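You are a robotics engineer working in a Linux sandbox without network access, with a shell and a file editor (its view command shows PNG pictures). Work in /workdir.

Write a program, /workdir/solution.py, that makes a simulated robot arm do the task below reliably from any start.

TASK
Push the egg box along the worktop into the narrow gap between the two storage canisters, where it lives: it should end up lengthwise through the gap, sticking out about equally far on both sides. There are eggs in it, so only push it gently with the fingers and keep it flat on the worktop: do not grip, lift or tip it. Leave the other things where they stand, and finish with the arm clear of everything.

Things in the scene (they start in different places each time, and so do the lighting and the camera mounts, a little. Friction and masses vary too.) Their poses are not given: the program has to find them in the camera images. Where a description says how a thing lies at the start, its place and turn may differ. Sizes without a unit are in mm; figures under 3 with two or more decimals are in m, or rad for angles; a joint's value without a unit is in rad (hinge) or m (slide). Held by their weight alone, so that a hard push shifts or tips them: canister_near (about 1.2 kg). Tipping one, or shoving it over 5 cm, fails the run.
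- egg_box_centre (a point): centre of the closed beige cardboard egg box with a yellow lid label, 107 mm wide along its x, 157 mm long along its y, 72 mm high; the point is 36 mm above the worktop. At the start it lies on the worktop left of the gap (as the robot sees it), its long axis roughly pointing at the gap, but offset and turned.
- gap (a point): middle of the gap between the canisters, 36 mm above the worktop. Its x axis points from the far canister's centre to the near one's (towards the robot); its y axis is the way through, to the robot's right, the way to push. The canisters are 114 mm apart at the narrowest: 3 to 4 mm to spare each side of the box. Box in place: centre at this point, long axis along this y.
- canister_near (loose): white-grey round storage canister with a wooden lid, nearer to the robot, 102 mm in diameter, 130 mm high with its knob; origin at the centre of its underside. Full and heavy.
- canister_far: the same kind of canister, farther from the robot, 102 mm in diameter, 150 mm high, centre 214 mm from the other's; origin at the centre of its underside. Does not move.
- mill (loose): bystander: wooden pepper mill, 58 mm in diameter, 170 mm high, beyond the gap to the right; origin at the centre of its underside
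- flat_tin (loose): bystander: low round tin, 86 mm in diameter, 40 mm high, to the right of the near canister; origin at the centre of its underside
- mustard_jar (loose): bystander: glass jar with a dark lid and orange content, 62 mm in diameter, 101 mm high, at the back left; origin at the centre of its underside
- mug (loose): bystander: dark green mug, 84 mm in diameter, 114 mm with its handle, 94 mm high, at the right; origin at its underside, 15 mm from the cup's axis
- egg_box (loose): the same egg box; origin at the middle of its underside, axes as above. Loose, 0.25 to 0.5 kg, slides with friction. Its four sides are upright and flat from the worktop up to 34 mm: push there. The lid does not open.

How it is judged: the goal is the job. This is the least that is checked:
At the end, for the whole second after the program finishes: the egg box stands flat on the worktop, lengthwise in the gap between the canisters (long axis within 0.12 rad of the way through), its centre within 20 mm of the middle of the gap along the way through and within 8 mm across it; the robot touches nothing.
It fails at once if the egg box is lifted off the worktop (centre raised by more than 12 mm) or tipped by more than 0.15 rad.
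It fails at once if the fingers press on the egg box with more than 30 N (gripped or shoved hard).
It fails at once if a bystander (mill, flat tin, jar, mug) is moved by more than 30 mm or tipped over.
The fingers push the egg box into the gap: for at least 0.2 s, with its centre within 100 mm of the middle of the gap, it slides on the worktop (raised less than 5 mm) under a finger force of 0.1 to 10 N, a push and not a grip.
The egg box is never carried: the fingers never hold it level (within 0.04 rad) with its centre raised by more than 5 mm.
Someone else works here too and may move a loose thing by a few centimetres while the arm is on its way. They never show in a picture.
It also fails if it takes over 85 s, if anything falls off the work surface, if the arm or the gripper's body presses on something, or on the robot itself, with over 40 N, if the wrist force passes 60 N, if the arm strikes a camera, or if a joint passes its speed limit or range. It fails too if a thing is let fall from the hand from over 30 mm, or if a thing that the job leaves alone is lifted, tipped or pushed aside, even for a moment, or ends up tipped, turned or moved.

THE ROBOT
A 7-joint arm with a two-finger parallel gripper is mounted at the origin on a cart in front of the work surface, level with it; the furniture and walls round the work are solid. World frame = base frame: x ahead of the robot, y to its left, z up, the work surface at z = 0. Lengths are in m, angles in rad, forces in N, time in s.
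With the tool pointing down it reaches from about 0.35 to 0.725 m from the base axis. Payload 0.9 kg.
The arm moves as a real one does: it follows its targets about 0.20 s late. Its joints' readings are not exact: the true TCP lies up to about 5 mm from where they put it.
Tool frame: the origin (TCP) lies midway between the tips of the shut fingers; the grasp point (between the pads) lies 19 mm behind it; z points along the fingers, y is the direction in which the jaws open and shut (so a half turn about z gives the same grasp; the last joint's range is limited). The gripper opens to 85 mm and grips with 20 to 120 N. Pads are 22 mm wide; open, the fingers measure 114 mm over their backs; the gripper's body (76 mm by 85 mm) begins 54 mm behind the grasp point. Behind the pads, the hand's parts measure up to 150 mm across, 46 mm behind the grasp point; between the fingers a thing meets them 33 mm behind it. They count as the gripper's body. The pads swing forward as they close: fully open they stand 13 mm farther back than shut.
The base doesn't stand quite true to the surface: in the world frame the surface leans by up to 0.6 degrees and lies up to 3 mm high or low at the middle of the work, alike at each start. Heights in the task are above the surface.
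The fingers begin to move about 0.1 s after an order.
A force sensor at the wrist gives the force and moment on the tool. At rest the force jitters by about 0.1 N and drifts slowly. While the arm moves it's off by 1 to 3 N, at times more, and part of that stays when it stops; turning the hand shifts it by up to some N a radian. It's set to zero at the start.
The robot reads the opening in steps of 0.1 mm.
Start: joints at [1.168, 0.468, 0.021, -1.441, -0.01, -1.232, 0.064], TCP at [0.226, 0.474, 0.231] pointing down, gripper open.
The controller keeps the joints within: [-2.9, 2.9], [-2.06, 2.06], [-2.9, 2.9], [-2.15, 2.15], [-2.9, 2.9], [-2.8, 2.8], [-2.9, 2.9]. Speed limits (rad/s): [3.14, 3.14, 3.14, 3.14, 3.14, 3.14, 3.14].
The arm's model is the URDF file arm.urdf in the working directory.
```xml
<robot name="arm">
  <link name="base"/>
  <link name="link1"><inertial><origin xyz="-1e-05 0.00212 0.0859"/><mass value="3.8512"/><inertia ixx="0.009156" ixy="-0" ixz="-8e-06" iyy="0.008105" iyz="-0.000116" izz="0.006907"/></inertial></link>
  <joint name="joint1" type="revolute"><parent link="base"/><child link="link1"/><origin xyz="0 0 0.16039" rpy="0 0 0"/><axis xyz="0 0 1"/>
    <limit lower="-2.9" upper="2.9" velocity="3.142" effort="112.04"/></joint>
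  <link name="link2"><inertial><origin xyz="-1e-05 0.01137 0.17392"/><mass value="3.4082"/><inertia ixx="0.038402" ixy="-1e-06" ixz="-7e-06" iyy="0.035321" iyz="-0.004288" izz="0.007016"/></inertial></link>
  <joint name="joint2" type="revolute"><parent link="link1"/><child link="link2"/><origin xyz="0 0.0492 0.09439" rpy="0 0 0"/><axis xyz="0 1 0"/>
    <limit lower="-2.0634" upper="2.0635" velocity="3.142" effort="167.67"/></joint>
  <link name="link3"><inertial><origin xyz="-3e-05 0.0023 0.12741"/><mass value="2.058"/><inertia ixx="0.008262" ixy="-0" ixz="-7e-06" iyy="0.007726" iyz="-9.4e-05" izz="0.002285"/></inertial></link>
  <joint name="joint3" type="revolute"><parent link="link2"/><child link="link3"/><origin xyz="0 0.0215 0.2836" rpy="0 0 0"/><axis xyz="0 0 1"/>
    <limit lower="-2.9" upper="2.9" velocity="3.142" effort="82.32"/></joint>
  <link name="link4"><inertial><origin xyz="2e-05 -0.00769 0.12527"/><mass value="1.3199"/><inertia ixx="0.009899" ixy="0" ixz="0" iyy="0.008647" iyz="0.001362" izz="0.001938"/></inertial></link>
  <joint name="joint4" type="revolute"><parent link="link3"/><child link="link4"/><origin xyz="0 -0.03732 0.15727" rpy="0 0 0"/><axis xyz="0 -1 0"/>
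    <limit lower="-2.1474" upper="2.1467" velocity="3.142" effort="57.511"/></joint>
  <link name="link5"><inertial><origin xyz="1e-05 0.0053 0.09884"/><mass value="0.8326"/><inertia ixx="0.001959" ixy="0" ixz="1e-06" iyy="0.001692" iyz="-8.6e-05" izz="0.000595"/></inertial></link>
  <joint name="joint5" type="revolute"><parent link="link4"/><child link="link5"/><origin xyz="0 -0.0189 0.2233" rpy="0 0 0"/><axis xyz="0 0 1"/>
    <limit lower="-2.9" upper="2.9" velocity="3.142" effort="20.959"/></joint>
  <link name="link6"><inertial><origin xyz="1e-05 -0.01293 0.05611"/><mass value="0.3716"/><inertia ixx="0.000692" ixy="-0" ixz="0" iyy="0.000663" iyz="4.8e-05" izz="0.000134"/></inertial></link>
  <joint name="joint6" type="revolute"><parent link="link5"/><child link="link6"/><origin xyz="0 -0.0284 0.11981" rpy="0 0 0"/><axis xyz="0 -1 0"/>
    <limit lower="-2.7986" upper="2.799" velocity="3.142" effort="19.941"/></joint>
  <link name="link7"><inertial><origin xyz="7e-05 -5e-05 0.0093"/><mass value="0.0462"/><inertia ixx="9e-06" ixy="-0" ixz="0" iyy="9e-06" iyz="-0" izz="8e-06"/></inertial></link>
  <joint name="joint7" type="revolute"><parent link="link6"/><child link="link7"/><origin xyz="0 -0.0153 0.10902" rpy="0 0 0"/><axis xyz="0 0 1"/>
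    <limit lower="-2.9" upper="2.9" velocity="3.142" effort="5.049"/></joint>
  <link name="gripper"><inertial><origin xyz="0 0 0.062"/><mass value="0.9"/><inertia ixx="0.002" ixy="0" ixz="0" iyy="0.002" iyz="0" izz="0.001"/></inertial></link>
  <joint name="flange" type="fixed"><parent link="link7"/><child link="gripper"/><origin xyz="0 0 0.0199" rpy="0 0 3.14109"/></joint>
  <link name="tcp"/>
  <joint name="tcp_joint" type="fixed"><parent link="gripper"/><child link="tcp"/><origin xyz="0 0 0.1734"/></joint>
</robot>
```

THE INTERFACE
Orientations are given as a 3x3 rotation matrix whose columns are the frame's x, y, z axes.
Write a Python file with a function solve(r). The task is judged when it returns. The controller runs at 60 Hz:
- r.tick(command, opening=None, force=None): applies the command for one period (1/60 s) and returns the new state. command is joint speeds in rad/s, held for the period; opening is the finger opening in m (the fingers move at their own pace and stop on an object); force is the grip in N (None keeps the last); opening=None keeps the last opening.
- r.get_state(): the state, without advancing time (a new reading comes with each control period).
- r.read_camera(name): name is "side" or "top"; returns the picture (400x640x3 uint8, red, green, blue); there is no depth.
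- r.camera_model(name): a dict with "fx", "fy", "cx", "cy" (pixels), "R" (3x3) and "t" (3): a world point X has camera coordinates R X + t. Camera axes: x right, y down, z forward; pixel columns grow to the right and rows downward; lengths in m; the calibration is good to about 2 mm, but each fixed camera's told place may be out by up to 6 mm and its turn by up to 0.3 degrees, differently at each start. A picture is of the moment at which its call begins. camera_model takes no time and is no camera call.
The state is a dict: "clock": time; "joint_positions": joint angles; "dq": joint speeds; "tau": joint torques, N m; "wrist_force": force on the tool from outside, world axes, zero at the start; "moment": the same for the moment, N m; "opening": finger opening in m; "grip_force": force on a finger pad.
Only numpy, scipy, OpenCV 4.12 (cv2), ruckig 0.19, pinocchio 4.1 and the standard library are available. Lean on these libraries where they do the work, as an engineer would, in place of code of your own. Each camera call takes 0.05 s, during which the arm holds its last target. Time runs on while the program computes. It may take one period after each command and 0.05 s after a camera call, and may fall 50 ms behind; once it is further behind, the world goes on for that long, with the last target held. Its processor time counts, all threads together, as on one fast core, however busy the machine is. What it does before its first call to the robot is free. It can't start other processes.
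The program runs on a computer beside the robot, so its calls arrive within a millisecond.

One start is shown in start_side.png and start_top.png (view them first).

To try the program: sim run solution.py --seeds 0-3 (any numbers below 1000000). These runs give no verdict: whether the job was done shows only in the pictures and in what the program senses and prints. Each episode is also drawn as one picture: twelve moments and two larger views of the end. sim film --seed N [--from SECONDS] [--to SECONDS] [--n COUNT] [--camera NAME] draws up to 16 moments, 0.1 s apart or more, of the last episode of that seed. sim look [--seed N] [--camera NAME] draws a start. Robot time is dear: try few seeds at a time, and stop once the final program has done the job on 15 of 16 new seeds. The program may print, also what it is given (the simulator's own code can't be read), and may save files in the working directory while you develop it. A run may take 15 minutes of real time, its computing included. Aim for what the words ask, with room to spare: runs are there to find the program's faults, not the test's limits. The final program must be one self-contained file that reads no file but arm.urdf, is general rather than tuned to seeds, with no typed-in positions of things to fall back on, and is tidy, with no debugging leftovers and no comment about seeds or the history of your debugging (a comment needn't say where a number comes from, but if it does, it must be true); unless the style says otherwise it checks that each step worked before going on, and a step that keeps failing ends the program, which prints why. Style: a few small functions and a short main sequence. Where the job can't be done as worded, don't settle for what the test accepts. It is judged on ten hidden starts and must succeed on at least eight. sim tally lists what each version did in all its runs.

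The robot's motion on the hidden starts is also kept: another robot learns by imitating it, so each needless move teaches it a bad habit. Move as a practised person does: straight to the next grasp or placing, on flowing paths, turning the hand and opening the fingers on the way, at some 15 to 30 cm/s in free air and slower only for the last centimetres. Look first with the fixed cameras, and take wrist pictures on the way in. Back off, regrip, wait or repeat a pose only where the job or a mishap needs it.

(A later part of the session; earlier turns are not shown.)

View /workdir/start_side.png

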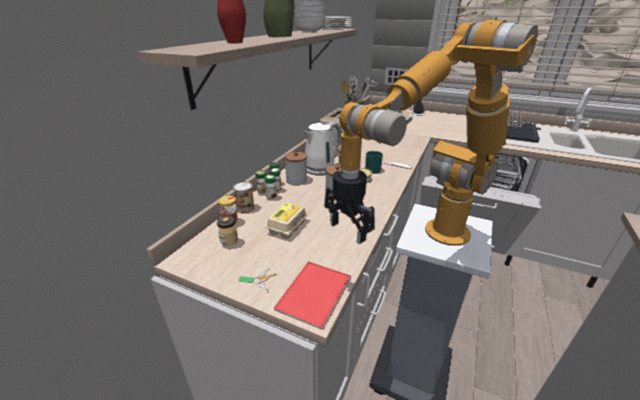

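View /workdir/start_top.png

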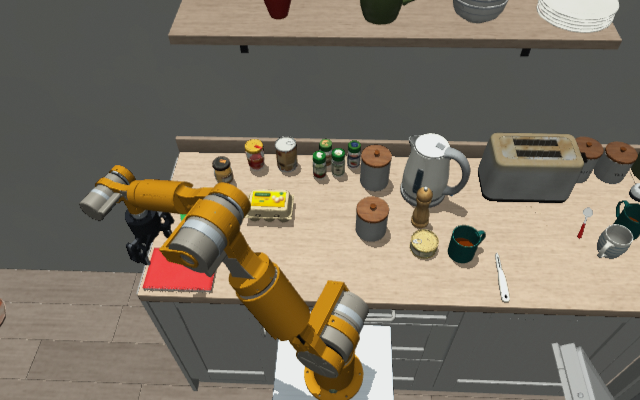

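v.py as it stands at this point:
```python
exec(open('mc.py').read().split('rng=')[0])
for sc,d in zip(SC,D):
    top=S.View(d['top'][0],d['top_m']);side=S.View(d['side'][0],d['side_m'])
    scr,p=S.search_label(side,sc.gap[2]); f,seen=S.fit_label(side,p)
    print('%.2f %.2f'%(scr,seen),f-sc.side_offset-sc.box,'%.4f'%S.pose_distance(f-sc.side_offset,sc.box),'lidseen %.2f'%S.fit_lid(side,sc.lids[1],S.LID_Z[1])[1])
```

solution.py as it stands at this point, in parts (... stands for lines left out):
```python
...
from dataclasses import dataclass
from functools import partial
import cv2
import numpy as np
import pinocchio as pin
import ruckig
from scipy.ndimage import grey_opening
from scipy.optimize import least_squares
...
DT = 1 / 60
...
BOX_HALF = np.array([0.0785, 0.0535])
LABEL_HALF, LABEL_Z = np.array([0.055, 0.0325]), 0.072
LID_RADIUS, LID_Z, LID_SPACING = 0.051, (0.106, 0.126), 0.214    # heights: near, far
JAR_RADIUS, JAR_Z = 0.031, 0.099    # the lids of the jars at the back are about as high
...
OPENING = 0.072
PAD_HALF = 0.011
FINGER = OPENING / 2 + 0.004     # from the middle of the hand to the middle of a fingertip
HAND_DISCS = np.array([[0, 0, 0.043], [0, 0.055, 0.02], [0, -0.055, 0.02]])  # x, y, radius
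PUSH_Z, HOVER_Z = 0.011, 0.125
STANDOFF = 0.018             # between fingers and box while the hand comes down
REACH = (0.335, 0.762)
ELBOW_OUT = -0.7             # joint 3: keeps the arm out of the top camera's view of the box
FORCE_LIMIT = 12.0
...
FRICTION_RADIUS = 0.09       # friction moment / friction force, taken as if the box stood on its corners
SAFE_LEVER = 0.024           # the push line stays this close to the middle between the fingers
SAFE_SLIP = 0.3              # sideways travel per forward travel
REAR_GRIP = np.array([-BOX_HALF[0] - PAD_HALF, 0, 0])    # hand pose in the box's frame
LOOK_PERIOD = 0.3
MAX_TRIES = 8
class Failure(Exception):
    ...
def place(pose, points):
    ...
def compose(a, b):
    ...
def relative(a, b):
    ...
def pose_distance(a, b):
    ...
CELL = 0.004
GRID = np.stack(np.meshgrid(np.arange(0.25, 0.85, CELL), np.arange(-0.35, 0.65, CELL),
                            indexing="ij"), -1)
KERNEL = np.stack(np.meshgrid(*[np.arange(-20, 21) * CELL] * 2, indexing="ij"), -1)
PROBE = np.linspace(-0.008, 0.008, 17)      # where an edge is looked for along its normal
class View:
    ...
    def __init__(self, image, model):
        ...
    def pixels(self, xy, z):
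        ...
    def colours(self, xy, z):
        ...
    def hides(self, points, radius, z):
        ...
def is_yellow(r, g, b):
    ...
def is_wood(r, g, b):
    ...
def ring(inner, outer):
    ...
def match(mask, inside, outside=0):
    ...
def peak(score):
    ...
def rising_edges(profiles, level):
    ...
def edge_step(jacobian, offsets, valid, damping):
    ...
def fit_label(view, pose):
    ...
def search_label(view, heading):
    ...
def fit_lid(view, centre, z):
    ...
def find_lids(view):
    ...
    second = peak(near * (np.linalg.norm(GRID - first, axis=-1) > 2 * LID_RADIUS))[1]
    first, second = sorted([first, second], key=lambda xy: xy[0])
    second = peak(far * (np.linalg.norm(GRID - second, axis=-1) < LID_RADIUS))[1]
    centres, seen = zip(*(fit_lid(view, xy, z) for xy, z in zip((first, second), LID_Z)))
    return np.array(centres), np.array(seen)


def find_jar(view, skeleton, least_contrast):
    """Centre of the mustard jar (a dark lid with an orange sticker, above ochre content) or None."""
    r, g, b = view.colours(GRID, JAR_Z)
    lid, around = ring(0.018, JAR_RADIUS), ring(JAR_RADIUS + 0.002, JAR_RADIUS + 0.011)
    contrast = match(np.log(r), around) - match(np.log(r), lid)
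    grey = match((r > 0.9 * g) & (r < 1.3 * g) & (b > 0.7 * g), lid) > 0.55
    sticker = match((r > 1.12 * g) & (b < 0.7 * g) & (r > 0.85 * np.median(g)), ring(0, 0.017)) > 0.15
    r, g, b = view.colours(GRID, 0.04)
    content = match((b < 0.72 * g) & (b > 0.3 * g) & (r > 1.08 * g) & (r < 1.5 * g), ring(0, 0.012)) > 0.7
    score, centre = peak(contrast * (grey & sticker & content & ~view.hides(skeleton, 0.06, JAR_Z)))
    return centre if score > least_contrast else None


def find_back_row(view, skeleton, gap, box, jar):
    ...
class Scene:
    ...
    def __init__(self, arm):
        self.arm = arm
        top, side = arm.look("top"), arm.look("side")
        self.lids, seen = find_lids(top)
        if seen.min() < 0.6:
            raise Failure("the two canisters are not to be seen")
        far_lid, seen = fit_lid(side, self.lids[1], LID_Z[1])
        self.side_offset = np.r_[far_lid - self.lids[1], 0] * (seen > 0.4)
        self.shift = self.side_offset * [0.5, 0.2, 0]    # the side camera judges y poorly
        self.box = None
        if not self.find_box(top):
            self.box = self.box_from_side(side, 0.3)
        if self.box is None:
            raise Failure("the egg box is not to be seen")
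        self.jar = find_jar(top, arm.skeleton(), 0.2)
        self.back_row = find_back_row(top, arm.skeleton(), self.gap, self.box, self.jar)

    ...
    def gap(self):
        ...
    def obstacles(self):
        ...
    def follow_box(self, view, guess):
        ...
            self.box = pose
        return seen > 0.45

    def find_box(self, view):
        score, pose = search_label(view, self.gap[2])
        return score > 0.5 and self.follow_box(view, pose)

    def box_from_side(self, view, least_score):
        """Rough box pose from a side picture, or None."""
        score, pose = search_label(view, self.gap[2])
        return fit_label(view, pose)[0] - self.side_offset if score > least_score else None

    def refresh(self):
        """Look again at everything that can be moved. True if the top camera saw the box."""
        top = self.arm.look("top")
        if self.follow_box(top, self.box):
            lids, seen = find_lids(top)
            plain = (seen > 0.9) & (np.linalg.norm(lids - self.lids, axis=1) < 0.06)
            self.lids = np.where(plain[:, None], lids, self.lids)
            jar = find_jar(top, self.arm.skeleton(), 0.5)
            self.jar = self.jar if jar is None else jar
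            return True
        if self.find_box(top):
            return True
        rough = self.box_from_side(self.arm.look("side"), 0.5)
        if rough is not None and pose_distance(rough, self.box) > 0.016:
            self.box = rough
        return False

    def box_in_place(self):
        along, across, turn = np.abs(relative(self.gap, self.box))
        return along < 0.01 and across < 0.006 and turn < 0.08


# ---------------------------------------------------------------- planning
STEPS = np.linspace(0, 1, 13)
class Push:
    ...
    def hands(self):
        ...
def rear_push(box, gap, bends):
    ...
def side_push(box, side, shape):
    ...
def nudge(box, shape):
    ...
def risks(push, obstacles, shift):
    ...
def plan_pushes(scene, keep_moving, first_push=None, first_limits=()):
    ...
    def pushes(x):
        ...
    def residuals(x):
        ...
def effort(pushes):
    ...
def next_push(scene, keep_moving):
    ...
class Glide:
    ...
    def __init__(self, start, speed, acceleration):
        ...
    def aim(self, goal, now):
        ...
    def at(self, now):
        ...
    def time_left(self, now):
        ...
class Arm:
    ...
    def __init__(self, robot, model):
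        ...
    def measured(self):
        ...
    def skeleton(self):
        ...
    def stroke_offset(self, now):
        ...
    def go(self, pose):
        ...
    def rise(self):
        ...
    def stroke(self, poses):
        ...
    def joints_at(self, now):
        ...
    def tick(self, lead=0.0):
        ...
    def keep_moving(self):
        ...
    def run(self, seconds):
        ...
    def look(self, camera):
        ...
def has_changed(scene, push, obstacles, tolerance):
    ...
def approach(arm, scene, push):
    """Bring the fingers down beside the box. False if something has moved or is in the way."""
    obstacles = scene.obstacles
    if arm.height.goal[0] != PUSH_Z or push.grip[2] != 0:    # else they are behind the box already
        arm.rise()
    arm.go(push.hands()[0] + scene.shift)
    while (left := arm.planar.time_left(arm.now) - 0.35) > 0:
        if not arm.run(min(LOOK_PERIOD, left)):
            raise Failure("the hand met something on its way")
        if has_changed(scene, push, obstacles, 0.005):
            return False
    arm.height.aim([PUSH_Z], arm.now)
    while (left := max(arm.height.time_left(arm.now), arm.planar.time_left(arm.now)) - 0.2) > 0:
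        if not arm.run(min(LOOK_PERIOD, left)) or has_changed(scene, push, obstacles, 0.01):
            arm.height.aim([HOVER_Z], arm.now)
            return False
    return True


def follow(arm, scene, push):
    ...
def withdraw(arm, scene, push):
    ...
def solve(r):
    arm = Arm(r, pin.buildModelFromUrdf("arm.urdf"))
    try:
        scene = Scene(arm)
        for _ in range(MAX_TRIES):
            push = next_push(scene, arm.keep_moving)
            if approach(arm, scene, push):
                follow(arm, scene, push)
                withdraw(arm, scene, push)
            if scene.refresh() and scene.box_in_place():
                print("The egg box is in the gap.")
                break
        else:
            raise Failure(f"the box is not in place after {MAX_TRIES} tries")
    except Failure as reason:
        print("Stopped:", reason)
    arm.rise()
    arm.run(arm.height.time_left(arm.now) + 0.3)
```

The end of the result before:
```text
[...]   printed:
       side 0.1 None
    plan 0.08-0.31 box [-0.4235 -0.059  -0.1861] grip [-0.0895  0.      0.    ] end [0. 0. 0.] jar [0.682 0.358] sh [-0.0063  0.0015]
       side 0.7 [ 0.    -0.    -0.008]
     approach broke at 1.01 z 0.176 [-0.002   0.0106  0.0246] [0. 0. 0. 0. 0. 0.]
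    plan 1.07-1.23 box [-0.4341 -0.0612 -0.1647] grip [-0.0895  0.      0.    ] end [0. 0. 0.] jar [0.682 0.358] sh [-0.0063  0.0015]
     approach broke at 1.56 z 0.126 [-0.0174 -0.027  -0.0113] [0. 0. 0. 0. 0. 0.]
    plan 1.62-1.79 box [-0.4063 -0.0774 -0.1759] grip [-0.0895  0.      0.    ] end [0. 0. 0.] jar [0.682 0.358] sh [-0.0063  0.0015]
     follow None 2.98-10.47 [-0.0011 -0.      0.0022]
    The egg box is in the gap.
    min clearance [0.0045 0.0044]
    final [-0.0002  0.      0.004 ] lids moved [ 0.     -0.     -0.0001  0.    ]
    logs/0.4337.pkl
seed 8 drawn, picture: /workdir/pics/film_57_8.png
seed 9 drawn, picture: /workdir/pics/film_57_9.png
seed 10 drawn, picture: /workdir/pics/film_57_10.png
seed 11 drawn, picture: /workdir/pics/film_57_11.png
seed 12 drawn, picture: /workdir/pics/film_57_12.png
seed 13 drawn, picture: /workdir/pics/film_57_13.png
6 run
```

```bash
cd /workdir; cat > v.py <<'E'
import pickle,numpy as np,cv2,solution as S
np.set_printoptions(precision=3,suppress=True,linewidth=200)
for f,t in(('0.4433',2.1),('0.4460',1.5),('0.4459',1.6),('0.4531',1.7),('0.4337',1.1)):
    L=pickle.load(open(f'logs/{f}.pkl','rb'));T=np.array(L['t']);b=[x for x in L['fb'] if x[1] and x[0]<t][-1][2:5]
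    h=T[np.searchsorted(T[:,0],t),1:4];print(f,h,b,np.linalg.norm(h-np.r_[b[:2],.036]),np.linalg.norm(h[:2]-b[:2]))
R=[]
for f in('0.4495','0.4422','0.4497'):
    L=pickle.load(open(f'logs/{f}.pkl','rb'));I=[i for i in L['img'] if 2.2<i[0]<3.3]
    s=[i for i in I if i[1]=='side'];t=[i for i in I if i[1]=='top']
    for i in s: print(f,i[0],S.search_label(S.View(i[2],i[3]),-1.6),L['fb'][0][2:5])
    R.append(np.hstack([cv2.resize(i[2][140:270,230:400,::-1] if i[1]=='side' else i[2][150:280,210:380,::-1],None,fx=2.7,fy=2.7) for i in(s[0],s[-1],t[0],t[-1])]))
cv2.imwrite('z.png',np.vstack(R))
E
python v.py
```

View /workdir/z.png

```text
0.4433 [0.529 0.427 0.127] [ 0.616  0.294 -1.876] 0.18337647270892674 0.15940049943723156
0.4460 [0.288 0.333 0.131] [ 0.456  0.132 -1.877] 0.27873693882325534 0.26218862463286247
0.4459 [0.441 0.423 0.126] [ 0.511  0.304 -1.51 ] 0.16507066755139557 0.13826839360175525
0.4531 [0.462 0.416 0.126] [ 0.567  0.295 -1.271] 0.18363381060522976 0.1598685665952676
0.4337 [0.312 0.459 0.151] [ 0.507  0.331 -1.779] 0.26022131116625546 0.23345664258542503
0.4495 2.55 (np.float32(0.40589568), array([ 0.454,  0.138, -1.6  ])) [ 0.459  0.127 -1.598]
0.4495 2.95 (np.float32(0.42176872), array([ 0.458,  0.138, -1.6  ])) [ 0.459  0.127 -1.598]
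0.4495 3.1 (np.float32(0.430839), array([ 0.454,  0.138, -1.6  ])) [ 0.459  0.127 -1.598]
0.4422 2.3833 (np.float32(0.3446712), array([ 0.506,  0.226, -1.6  ])) [ 0.472  0.219 -1.998]
0.4422 2.5667 (np.float32(0.36017895), array([ 0.494,  0.218, -2.08 ])) [ 0.472  0.219 -1.998]
0.4497 2.7833 (np.float32(0.41834453), array([ 0.574,  0.15 , -2.2  ])) [ 0.573  0.147 -2.069]
0.4497 2.9667 (np.float32(0.34004474), array([ 0.574,  0.154, -2.2  ])) [ 0.573  0.147 -2.069]
```

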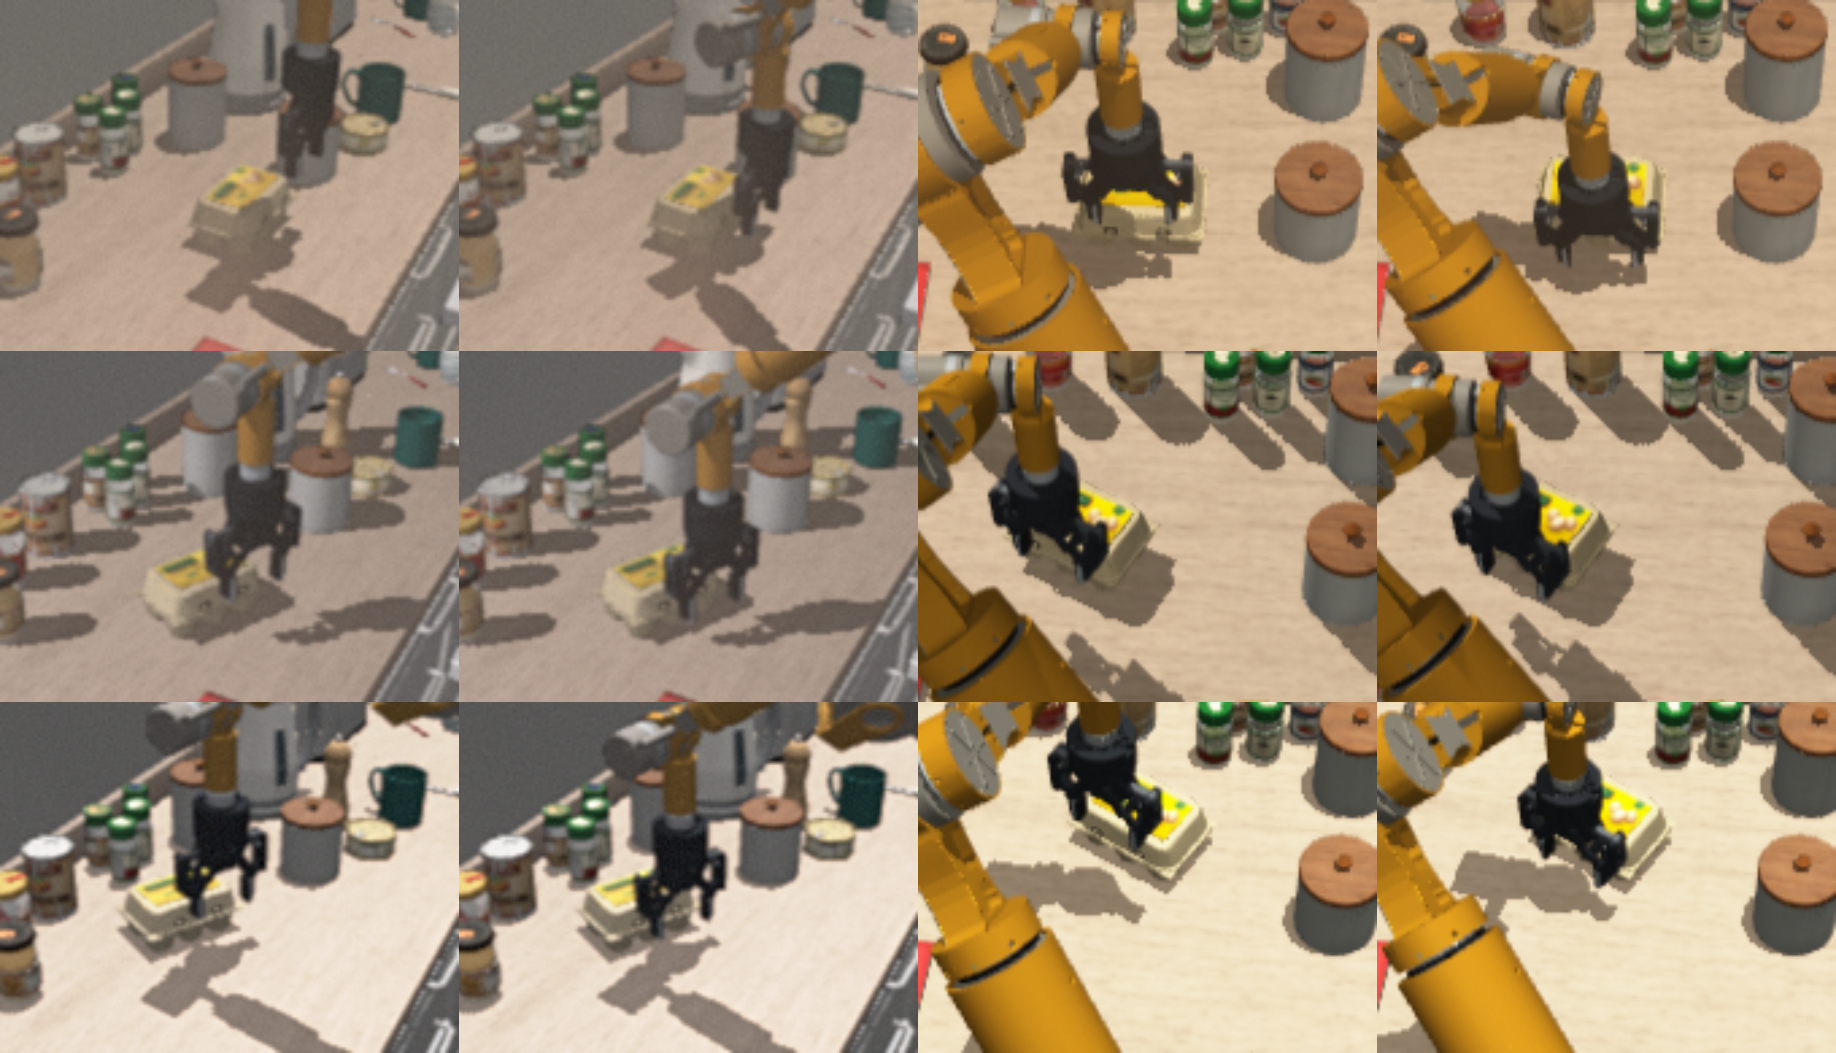

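```bash
cd /workdir; python - <<'E'
s=open('solution.py').read()
def rep(a,b):
    global s
    assert a in s,a
    s=s.replace(a,b)
def block(a,b,new):
    global s
    i=s.index(a);j=s.index(b) if b else len(s)
    s=s[:i]+new+s[j:]
block("        self.side_offset =","        self.jar = find_jar(top, arm",'''        side_offset = np.r_[far_lid - self.lids[1], 0] * (seen > 0.4)
        self.shift = side_offset * [0.5, 0.2, 0]    # the side camera judges y poorly
        self.box = None
        if not self.find_box(top):                  # the arm may hide it at the start
            score, pose = search_label(side, self.gap[2])
            if score < 0.3:
                raise Failure("the egg box is not to be seen")
            self.box = fit_label(side, pose)[0] - side_offset
''')
block("    def box_from_side","    def box_in_place",'''    def refresh(self):
        """Look again at what can be moved; hidden things keep their place. True if the box was seen."""
        top = self.arm.look("top")
        if not self.follow_box(top, self.box):
            return self.find_box(top)
        lids, seen = find_lids(top)
        plain = (seen > 0.9) & (np.linalg.norm(lids - self.lids, axis=1) < 0.06)
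        self.lids = np.where(plain[:, None], lids, self.lids)
        jar = find_jar(top, self.arm.skeleton(), 0.5)
        self.jar = self.jar if jar is None else jar
        return True

''')
rep("""        if not arm.run(min(LOOK_PERIOD, left)):
            raise""","""        about_to_hide_box = push.grip[2] != 0 and left < 0.7
        if not arm.run(min(LOOK_PERIOD / 3 if about_to_hide_box else LOOK_PERIOD, left)):
            raise""")
rep('''                print("The egg box is in the gap.")
''','''                along, across, turn = relative(scene.gap, scene.box)
                print(f"The egg box is in the gap: {1000 * along:+.1f} mm along, "
                      f"{1000 * across:+.1f} mm across, {turn:+.3f} rad.")
''')
rep("""def find_jar(view, skeleton, least_contrast):""","def find_jar(view, skeleton, least_contrast):")
open('solution.py','w').write(s)
E
wc -l solution.py; awk 'length>110{print FILENAME": "FNR" "length}' solution.py; sed -n '1,50p;175,600p' solution.py
```

```text
620 solution.py
"""Push the egg box into the gap between the two canisters.

The open fingers push one face of the box at two points, so the box follows the hand as long
as the path asks for little side slip and little turning. Such a path is planned from the
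camera pictures and corrected from them during the push. Where a push from behind cannot line
the box up in time, or the hand has no room for it, a push on a long side or a one-finger nudge
comes first.

A planar pose is (x, y, heading). The heading of the box is its long axis towards the gap, that
of the gap is the way through, and that of the hand is the way it pushes.
"""
from dataclasses import dataclass
from functools import partial

import cv2
import numpy as np
import pinocchio as pin
import ruckig
from scipy.ndimage import grey_opening
from scipy.optimize import least_squares

cv2.setNumThreads(0)

DT = 1 / 60

# The things
BOX_HALF = np.array([0.0785, 0.0535])
LABEL_HALF, LABEL_Z = np.array([0.055, 0.0325]), 0.072
LID_RADIUS, LID_Z, LID_SPACING = 0.051, (0.106, 0.126), 0.214    # heights: near, far
JAR_RADIUS, JAR_Z = 0.031, 0.099    # the lids of the jars at the back are about as high

# The hand
OPENING = 0.072
PAD_HALF = 0.011
FINGER = OPENING / 2 + 0.004     # from the middle of the hand to the middle of a fingertip
HAND_DISCS = np.array([[0, 0, 0.043], [0, 0.055, 0.02], [0, -0.055, 0.02]])  # x, y, radius
PUSH_Z, HOVER_Z = 0.011, 0.125
STANDOFF = 0.018             # between fingers and box while the hand comes down
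REACH = (0.335, 0.762)
ELBOW_OUT = -0.7             # joint 3: keeps the arm out of the top camera's view of the box
FORCE_LIMIT = 12.0

# The push
FRICTION_RADIUS = 0.09       # friction moment / friction force, taken as if the box stood on its corners
SAFE_LEVER = 0.024           # the push line stays this close to the middle between the fingers
SAFE_SLIP = 0.3              # sideways travel per forward travel
REAR_GRIP = np.array([-BOX_HALF[0] - PAD_HALF, 0, 0])    # hand pose in the box's frame
LOOK_PERIOD = 0.3
MAX_TRIES = 8



def search_label(view, heading):
    """Best match of the label anywhere on the worktop: score and box pose."""
    yellow = is_yellow(*view.colours(GRID, LABEL_Z))
    found = []
    for angle in heading + np.linspace(-0.96, 0.96, 17):
        beyond = (np.abs(place([0, 0, -angle], KERNEL.reshape(-1, 2))) - LABEL_HALF).max(1)
        beyond = beyond.reshape(KERNEL.shape[:2])
        score, xy = peak(match(yellow, beyond < 0, (beyond > 0.003) & (beyond < 0.015)))
        found.append((score, np.r_[xy, angle]))
    return max(found, key=lambda f: f[0])


def fit_lid(view, centre, z):
    """Centre of a wooden lid refined on its outline, and the share of the outline that was seen."""
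    angles = np.linspace(0, 2 * np.pi, 64, endpoint=False)
    normals = np.c_[np.cos(angles), np.sin(angles)]
    for _ in range(6):
        r, g, b = view.colours(centre + normals[:, None] * (LID_RADIUS + PROBE)[:, None], z)
        pale = g / r
        level = (np.median(pale[:, :3]) + pale[:, -3:].mean(1, keepdims=True).clip(0.8, 1)) / 2
        offsets, _, valid = rising_edges(pale, level)
        valid &= is_wood(r, g, b)[:, 0] & (pale[:, -1] > 0.78)
        centre = centre + edge_step(np.c_[normals, normals ** 2], offsets, valid, [0.05] * 4)[:2]
    return centre, valid.mean()


def find_lids(view):
    """Centres of the near and the far canister, and the share of each outline that was seen."""
    shape = ring(0, LID_RADIUS), ring(LID_RADIUS + 0.004, LID_RADIUS + 0.016)
    near, far = (match(is_wood(*view.colours(GRID, z)), *shape) for z in LID_Z)
    first = peak(near)[1]
    second = peak(near * (np.linalg.norm(GRID - first, axis=-1) > 2 * LID_RADIUS))[1]
    first, second = sorted([first, second], key=lambda xy: xy[0])
    second = peak(far * (np.linalg.norm(GRID - second, axis=-1) < LID_RADIUS))[1]
    centres, seen = zip(*(fit_lid(view, xy, z) for xy, z in zip((first, second), LID_Z)))
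    return np.array(centres), np.array(seen)


def find_jar(view, skeleton, least_contrast):
    """Centre of the mustard jar (a dark lid with an orange sticker, above ochre content) or None."""
    r, g, b = view.colours(GRID, JAR_Z)
    lid, around = ring(0.018, JAR_RADIUS), ring(JAR_RADIUS + 0.002, JAR_RADIUS + 0.011)
    contrast = match(np.log(r), around) - match(np.log(r), lid)
    grey = match((r > 0.9 * g) & (r < 1.3 * g) & (b > 0.7 * g), lid) > 0.55
    sticker = match((r > 1.12 * g) & (b < 0.7 * g) & (r > 0.85 * np.median(g)), ring(0, 0.017)) > 0.15
    r, g, b = view.colours(GRID, 0.04)
    content = match((b < 0.72 * g) & (b > 0.3 * g) & (r > 1.08 * g) & (r < 1.5 * g), ring(0, 0.012)) > 0.7
    score, centre = peak(contrast * (grey & sticker & content & ~view.hides(skeleton, 0.06, JAR_Z)))
    return centre if score > least_contrast else None


def find_back_row(view, skeleton, gap, box, jar):
    """Discs (x, y, radius) along the row of jars at the back, from their yellow and green lids."""
    label = np.c_[place(box, np.array([[-0.04, 0], [0.04, 0]])), [LABEL_Z] * 2]
    hidden = (GRID[..., 0] < gap[0]) | view.hides(skeleton, 0.07, JAR_Z) | view.hides(label, 0.05, JAR_Z)
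    if jar is not None:
        hidden |= view.hides(np.c_[[jar] * 2, [0.02, JAR_Z]], 0.04, JAR_Z)
    r, g, b = view.colours(GRID, JAR_Z)
    lids = (((b < 0.6 * g) & (g > 0.74 * r)) | ((r < 0.8 * g) & (b < 0.8 * g))) & ~hidden
    lids = cv2.morphologyEx(lids.astype(np.uint8), cv2.MORPH_OPEN, np.ones((4, 4))) > 0
    front = np.where(lids, GRID[..., 0], np.inf).min(0)
    front = grey_opening(front, int(0.24 / CELL))    # what stands between the lids is solid too
    discs = np.c_[front + 0.02, GRID[0, :, 1], np.full(len(front), 0.02)][::4]
    return discs[np.isfinite(discs[:, 0]) & (discs[:, 1] > gap[1])]


class Scene:
    """Where the things stand, in the top camera's measure; `shift` takes that to the arm's."""

    def __init__(self, arm):
        self.arm = arm
        top, side = arm.look("top"), arm.look("side")
        self.lids, seen = find_lids(top)
        if seen.min() < 0.6:
            raise Failure("the two canisters are not to be seen")
        far_lid, seen = fit_lid(side, self.lids[1], LID_Z[1])
        side_offset = np.r_[far_lid - self.lids[1], 0] * (seen > 0.4)
        self.shift = side_offset * [0.5, 0.2, 0]    # the side camera judges y poorly
        self.box = None
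        if not self.find_box(top):                  # the arm may hide it at the start
            score, pose = search_label(side, self.gap[2])
            if score < 0.3:
                raise Failure("the egg box is not to be seen")
            self.box = fit_label(side, pose)[0] - side_offset
        self.jar = find_jar(top, arm.skeleton(), 0.2)
        self.back_row = find_back_row(top, arm.skeleton(), self.gap, self.box, self.jar)

    @property
    def gap(self):
        dx, dy = self.lids[1] - self.lids[0]
        return np.r_[self.lids.mean(0), np.arctan2(-dx, dy)]

    @property
    def obstacles(self):
        """Discs (x, y, radius) that the hand and the box must keep off."""
        jar = np.empty((0, 3)) if self.jar is None else np.r_[self.jar, JAR_RADIUS]
        return np.vstack([np.c_[self.lids, [LID_RADIUS] * 2], jar, self.back_row])

    def follow_box(self, view, guess):
        """Take the box's pose from the picture if it shows it near the guess."""
        pose, seen = fit_label(view, guess)
        if seen > 0.45:
            self.box = pose
        return seen > 0.45

    def find_box(self, view):
        score, pose = search_label(view, self.gap[2])
        return score > 0.5 and self.follow_box(view, pose)

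    def refresh(self):
        """Look again at what can be moved; hidden things keep their place. True if the box was seen."""
        top = self.arm.look("top")
        if not self.follow_box(top, self.box):
            return self.find_box(top)
        lids, seen = find_lids(top)
        plain = (seen > 0.9) & (np.linalg.norm(lids - self.lids, axis=1) < 0.06)
        self.lids = np.where(plain[:, None], lids, self.lids)
        jar = find_jar(top, self.arm.skeleton(), 0.5)
        self.jar = self.jar if jar is None else jar
        return True

    def box_in_place(self):
        along, across, turn = np.abs(relative(self.gap, self.box))
        return along < 0.01 and across < 0.006 and turn < 0.08


# ---------------------------------------------------------------- planning

STEPS = np.linspace(0, 1, 13)


@dataclass
class Push:
    grip: np.ndarray         # hand pose in the box's frame
    boxes: np.ndarray        # box poses from the first touch on
    one_finger: bool = False

    def hands(self):
        """Hand poses, the first one short of the box."""
        hands = compose(self.boxes, self.grip)
        return np.vstack([compose(hands[0], np.array([-STANDOFF, 0, 0])), hands])


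def rear_push(box, gap, bends):
    """Push from behind up to the mouth of the gap; four numbers bend the path."""
    start = relative(gap, box)
    end = np.array([max(-0.09, 0.4 * start[0]), 0, 0])
    u = STEPS[:, None]
    path = start + u * (end - start)
    path[:, 1:] += u * (1 - u) * (bends[:2] + (2 * u - 1) * bends[2:]) * [0.1, 1]
    return Push(REAR_GRIP, compose(gap, path))


def side_push(box, side, shape):
    """Push on a long face along an arc; shape is length, side slip, turn, hand offset (dm, rad)."""
    length, slip, turn, offset = shape * [0.1, 1, 1, 0.1]
    course = box[2] + side * np.pi / 2 + slip + turn * (STEPS[1:] + STEPS[:-1]) / 2
    moves = np.c_[length * np.cos(course), length * np.sin(course), np.full(len(course), turn)]
    grip = np.array([offset, -side * (BOX_HALF[1] + PAD_HALF), side * np.pi / 2])
    return Push(grip, box + np.cumsum(np.vstack([np.zeros(3), moves * STEPS[1]]), axis=0))


def nudge(box, shape):
    """Short straight push from behind with the far finger alone, where the hand has little room."""
    return Push(REAR_GRIP - [0, FINGER, 0], compose(box, STEPS[:, None] * [0.1 * shape[0], 0, 0]), True)


def risks(push, obstacles, shift):
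    """How far a push eats into each of its margins; at about 1 a margin is used up."""
    frames = push.boxes + [0, 0, push.grip[2]]
    ahead, aside, turn = relative((frames[1:] + frames[:-1]) / 2, frames[1:]).T
    slip, curvature = aside / np.maximum(ahead, 1e-5), turn / np.maximum(ahead, 1e-5)
    behind, offset = place([0, 0, -push.grip[2]], push.grip[None, :2])[0]
    lever = (behind + PAD_HALF) * slip - FRICTION_RADIUS ** 2 * curvature - offset - FINGER * push.one_finger

    hands = push.hands()
    hand_room = np.linalg.norm(place(hands, HAND_DISCS)[:, :, None] - obstacles[:, :2], axis=-1)
    hand_room = (hand_room - HAND_DISCS[:, 2:] - obstacles[:, 2]).min((1, 2))
    beyond = np.abs(relative(push.boxes[1:, None], obstacles)[..., :2]) - BOX_HALF
    box_room = np.linalg.norm(beyond.clip(0), axis=-1) + beyond.max(-1).clip(None, 0)
    box_room = (box_room - obstacles[:, 2]).min(1)
    radius = np.linalg.norm((hands + shift)[:, :2], axis=1)

    excess = np.r_[(np.abs(lever) - SAFE_LEVER) / 0.012, (np.abs(slip) - SAFE_SLIP) / 0.15,
                   (0.016 - hand_room) / 0.01, (0.004 - box_room) / 0.004,
                   (REACH[0] - radius) / 0.008, (radius - REACH[1]) / 0.008]
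    return np.r_[excess.clip(0), 0.12 * lever / SAFE_LEVER, 0.12 * slip / SAFE_SLIP]


def plan_pushes(scene, keep_moving, first_push=None, first_limits=()):
    """The safest push from behind, after a first push of the given kind if any: risk and pushes.

    first_limits holds (lowest, first guess, highest) for each shape number of the first push.
    """
    gap, obstacles = scene.gap, scene.obstacles

    def pushes(x):
        if first_push is None:
            return [rear_push(scene.box, gap, x)]
        first = first_push(x[4:])
        return [first, rear_push(first.boxes[-1], gap, x[:4])]

    def residuals(x):
        keep_moving()
        return np.concatenate([risks(push, obstacles, scene.shift) for push in pushes(x)])

    low, start, high = np.transpose([(-3, 0, 3)] * 4 + list(first_limits))
    fit = least_squares(residuals, start + 1e-3, bounds=(low, high), ftol=0.005, max_nfev=25)
    return np.abs(fit.fun).max(), pushes(fit.x)


def effort(pushes):
    """What the number and the length of the pushes weigh against risk."""
    return sum(0.2 + 2 * pose_distance(push.boxes[0], push.boxes[-1]) for push in pushes)


def next_push(scene, keep_moving):
    """The push to make now: straight into the gap where that is safe, else one that prepares it."""
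    along, across, _ = relative(scene.gap, scene.box)
    if np.linalg.norm(scene.lids[1] - scene.lids[0]) < LID_SPACING - 0.008:
        raise Failure("the canisters stand too close together for the box")
    if along > -0.005:
        raise Failure("the box has gone all the way, but is not seen to lie right")
    options = [plan_pushes(scene, keep_moving)]
    if options[0][0] > 0.5:
        length = np.clip(abs(across) / 0.1, 0.3, 1.5)
        arcs = [(0.15, length, 2), (-0.5, 0, 0.5), (-0.9, 0, 0.9), (-0.22, 0, 0.22)]
        options += [plan_pushes(scene, keep_moving, partial(nudge, scene.box), [(0.3, 0.6, 1.1)]),
                    plan_pushes(scene, keep_moving, partial(side_push, scene.box, 1), arcs),
                    plan_pushes(scene, keep_moving, partial(side_push, scene.box, -1), arcs)]
    _, (push, *later) = min(options, key=lambda option: option[0] + effort(option[1]))
    if risks(push, scene.obstacles, scene.shift).max() > 1.5:
        raise Failure("there is no room to push the box without touching something else")
    if not later:
        push.boxes = np.vstack([push.boxes, np.linspace(push.boxes[-1], scene.gap, 10)[1:]])
    return push


# ---------------------------------------------------------------- moving

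class Glide:
    """Jerk-limited motion of a few coordinates towards a goal that may change on the way."""

    def __init__(self, start, speed, acceleration):
        self.input = ruckig.InputParameter(len(start))
        self.input.max_velocity, self.input.max_acceleration = speed, acceleration
        self.input.max_jerk = [6 * a for a in acceleration]
        self.input.synchronization = ruckig.Synchronization.Phase
        self.input.current_position = list(start)
        self.path = None
        self.aim(start, 0.0)

    def aim(self, goal, now):
        if self.path is not None:
            (self.input.current_position, self.input.current_velocity,
             self.input.current_acceleration) = self.path.at_time(min(now - self.began, self.path.duration))
        self.goal, self.began, self.path = np.array(goal, float), now, ruckig.Trajectory(len(goal))
        self.input.target_position = list(goal)
        ruckig.Ruckig(len(goal)).calculate(self.input, self.path)

    def at(self, now):
        return np.array(self.path.at_time(min(now - self.began, self.path.duration))[0])

    def time_left(self, now):
        return self.began + self.path.duration - now


class Arm:
    """Keeps the hand pointing down and moves it as the sum of a free motion and pushing strokes."""

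    def __init__(self, robot, model):
        self.robot, self.model, self.data = robot, model, model.createData()
        self.tcp = model.getFrameId("tcp")
        self.state = robot.get_state()
        self.q = np.array(self.state["joint_positions"])
        self.now, self.work = 0.0, 0
        x, y, z, yaw = self.measured()
        self.planar = Glide([x, y, yaw], [0.25, 0.25, 1.6], [0.6, 0.6, 4.0])
        self.height = Glide([z], [0.2], [0.7])
        self.elbow = Glide([self.q[2]], [0.8], [2.0])
        self.strokes = []
        self.clock = self.state["clock"]

    def measured(self):
        """TCP position and yaw by the joint readings."""
        pin.framesForwardKinematics(self.model, self.data, np.array(self.state["joint_positions"]))
        tcp = self.data.oMf[self.tcp]
        return np.r_[tcp.translation, np.arctan2(tcp.rotation[1, 0], tcp.rotation[0, 0])]

    def skeleton(self):
        tip = self.measured()[:3]
        return np.array([joint.translation for joint in self.data.oMi] + [tip])

    def stroke_offset(self, now):
        return sum((np.array([np.interp(progress.at(now)[0], lengths, column) for column in offsets.T])
                    for progress, lengths, offsets in self.strokes), np.zeros(3))

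    def go(self, pose):
        """Head for a planar hand pose; of the two equal jaw turns take the one joint 7 has room for."""
        yaw = (pose[2] + np.pi / 4) % np.pi - np.pi / 4
        self.planar.aim(np.r_[pose[:2], yaw] - self.stroke_offset(np.inf), self.now)
        self.elbow.aim([ELBOW_OUT], self.now)

    def rise(self):
        """Head for hovering height; returns once the fingertips are above the box."""
        self.height.aim([HOVER_Z], self.now)
        while self.height.at(self.now)[0] < LABEL_Z:
            self.tick()

    def stroke(self, poses):
        """Start along the planar poses, taken relative to the first; returns the progress Glide."""
        lengths = np.r_[0, np.cumsum(pose_distance(poses[1:], poses[:-1]))]
        progress = Glide([0.0], [0.07], [0.12])
        progress.aim([lengths[-1]], self.now)
        self.strokes.append((progress, lengths, poses - poses[0]))
        return progress

    def joints_at(self, now):
        """Inverse kinematics; near the ends of the elbow's range the hand tilts a little instead."""
        x, y, yaw = self.planar.at(now) + self.stroke_offset(now)
        position, rotation = np.r_[x, y, self.height.at(now)], pin.rpy.rpyToMatrix(np.pi, 0, yaw)
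        q = self.q.copy()
        for _ in range(4):
            jacobian = pin.computeFrameJacobian(self.model, self.data, q, self.tcp, pin.LOCAL_WORLD_ALIGNED)
            tcp = pin.updateFramePlacement(self.model, self.data, self.tcp)
            overbent = np.clip(q[3], -2.07, -0.4) - q[3]
            error = np.r_[position - tcp.translation, pin.log3(rotation @ tcp.rotation.T),
                          self.elbow.at(now) - q[2], overbent]
            weights = np.array([1, 1, 1, 0.1, 0.1, 0.1, 0.01, 0.05 * (overbent != 0)])
            rows = weights[:, None] * np.vstack([jacobian, np.eye(7)[2:4]])
            q += np.linalg.solve(rows.T @ rows + 1e-5 * np.eye(7), rows.T @ (weights * error))
        return q

    def tick(self, lead=0.0):
        """One control period. Time spent on a picture is made up; longer stalls are not."""
        self.now += np.clip(self.robot.get_state()["clock"] - self.clock, 0, 3 * DT) + DT
        speeds = (self.joints_at(self.now + lead) - self.q) / DT
        speeds /= max(1, np.abs(speeds).max() / 2.5)
        self.q += speeds * DT
        self.state = self.robot.tick(speeds, opening=OPENING)
        self.clock = self.state["clock"]

    def keep_moving(self):
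        """To be called often during a long computation."""
        self.work += 1
        if self.work % 12 == 0:
            self.tick()

    def run(self, seconds):
        """Move on for a while; stops early with False if the hand meets a hard resistance."""
        end = self.now + seconds
        while self.now < end:
            self.tick()
            if np.linalg.norm(self.state["wrist_force"]) > FORCE_LIMIT:
                return False
        return True

    def look(self, camera):
        """Take a picture. The target stands still meanwhile, so it is first set a little ahead."""
        self.tick(lead=1.5 * DT)
        return View(self.robot.read_camera(camera), self.robot.camera_model(camera))


# ---------------------------------------------------------------- the job

def has_changed(scene, push, obstacles, tolerance):
    """Look again: does the scene differ from the one that the push was planned for?"""
    scene.refresh()
    return (pose_distance(scene.box, push.boxes[0]) > tolerance or scene.obstacles.shape != obstacles.shape
            or np.abs(scene.obstacles - obstacles).max() > 0.01)


def approach(arm, scene, push):
    """Bring the fingers down beside the box. False if something has moved or is in the way."""
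    obstacles = scene.obstacles
    if arm.height.goal[0] != PUSH_Z or push.grip[2] != 0:    # else they are behind the box already
        arm.rise()
    arm.go(push.hands()[0] + scene.shift)
    while (left := arm.planar.time_left(arm.now) - 0.35) > 0:
        about_to_hide_box = push.grip[2] != 0 and left < 0.7
        if not arm.run(min(LOOK_PERIOD / 3 if about_to_hide_box else LOOK_PERIOD, left)):
            raise Failure("the hand met something on its way")
        if has_changed(scene, push, obstacles, 0.005):
            return False
    arm.height.aim([PUSH_Z], arm.now)
    while (left := max(arm.height.time_left(arm.now), arm.planar.time_left(arm.now)) - 0.2) > 0:
        if not arm.run(min(LOOK_PERIOD, left)) or has_changed(scene, push, obstacles, 0.01):
            arm.height.aim([HOVER_Z], arm.now)
            return False
    return True


def follow(arm, scene, push):
    """Make the push, shifting the hand to keep the box on its path; breaks off if it strays."""
    progress = arm.stroke(push.hands())
    half_turns = np.array([0, 0, np.pi * round((arm.measured()[3] - push.hands()[0, 2]) / np.pi)])
    box_in_hand = relative(push.grip, np.zeros(3))
    correction = scene.shift.copy()    # where the hand's pose puts the box, less where it is seen
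    while (left := progress.time_left(arm.now)) > 0 and arm.run(min(LOOK_PERIOD, left)):
        if progress.at(arm.now)[0] < STANDOFF + 0.02 and left > LOOK_PERIOD:
            continue
        view = arm.look("top")
        held = compose(arm.measured()[[0, 1, 3]] - half_turns, box_in_hand)
        scene.box = held - correction
        if not scene.follow_box(view, scene.box):
            continue
        if pose_distance(scene.box, push.boxes).min() > 0.025 or abs(held[2] - scene.box[2]) > 0.12:
            break
        step = [0.6, 0.6, 0.2] * ((held - scene.box).clip([-1, -1, -0.025], [1, 1, 0.025]) - correction)
        step /= max(1, pose_distance(step, 0) / 0.003)
        correction += step
        arm.planar.aim(arm.planar.goal + step, arm.now)
    progress.aim(progress.at(arm.now), arm.now)


def withdraw(arm, scene, push):
    """Back the fingers off the box and, unless they push on from behind, start to lift them."""
    heading = scene.box[2] + push.grip[2]
    arm.planar.aim(arm.planar.goal - 0.014 * np.array([np.cos(heading), np.sin(heading), 0]), arm.now)
    arm.run(0.15)
    if not push.one_finger:
        arm.height.aim([HOVER_Z], arm.now)
```

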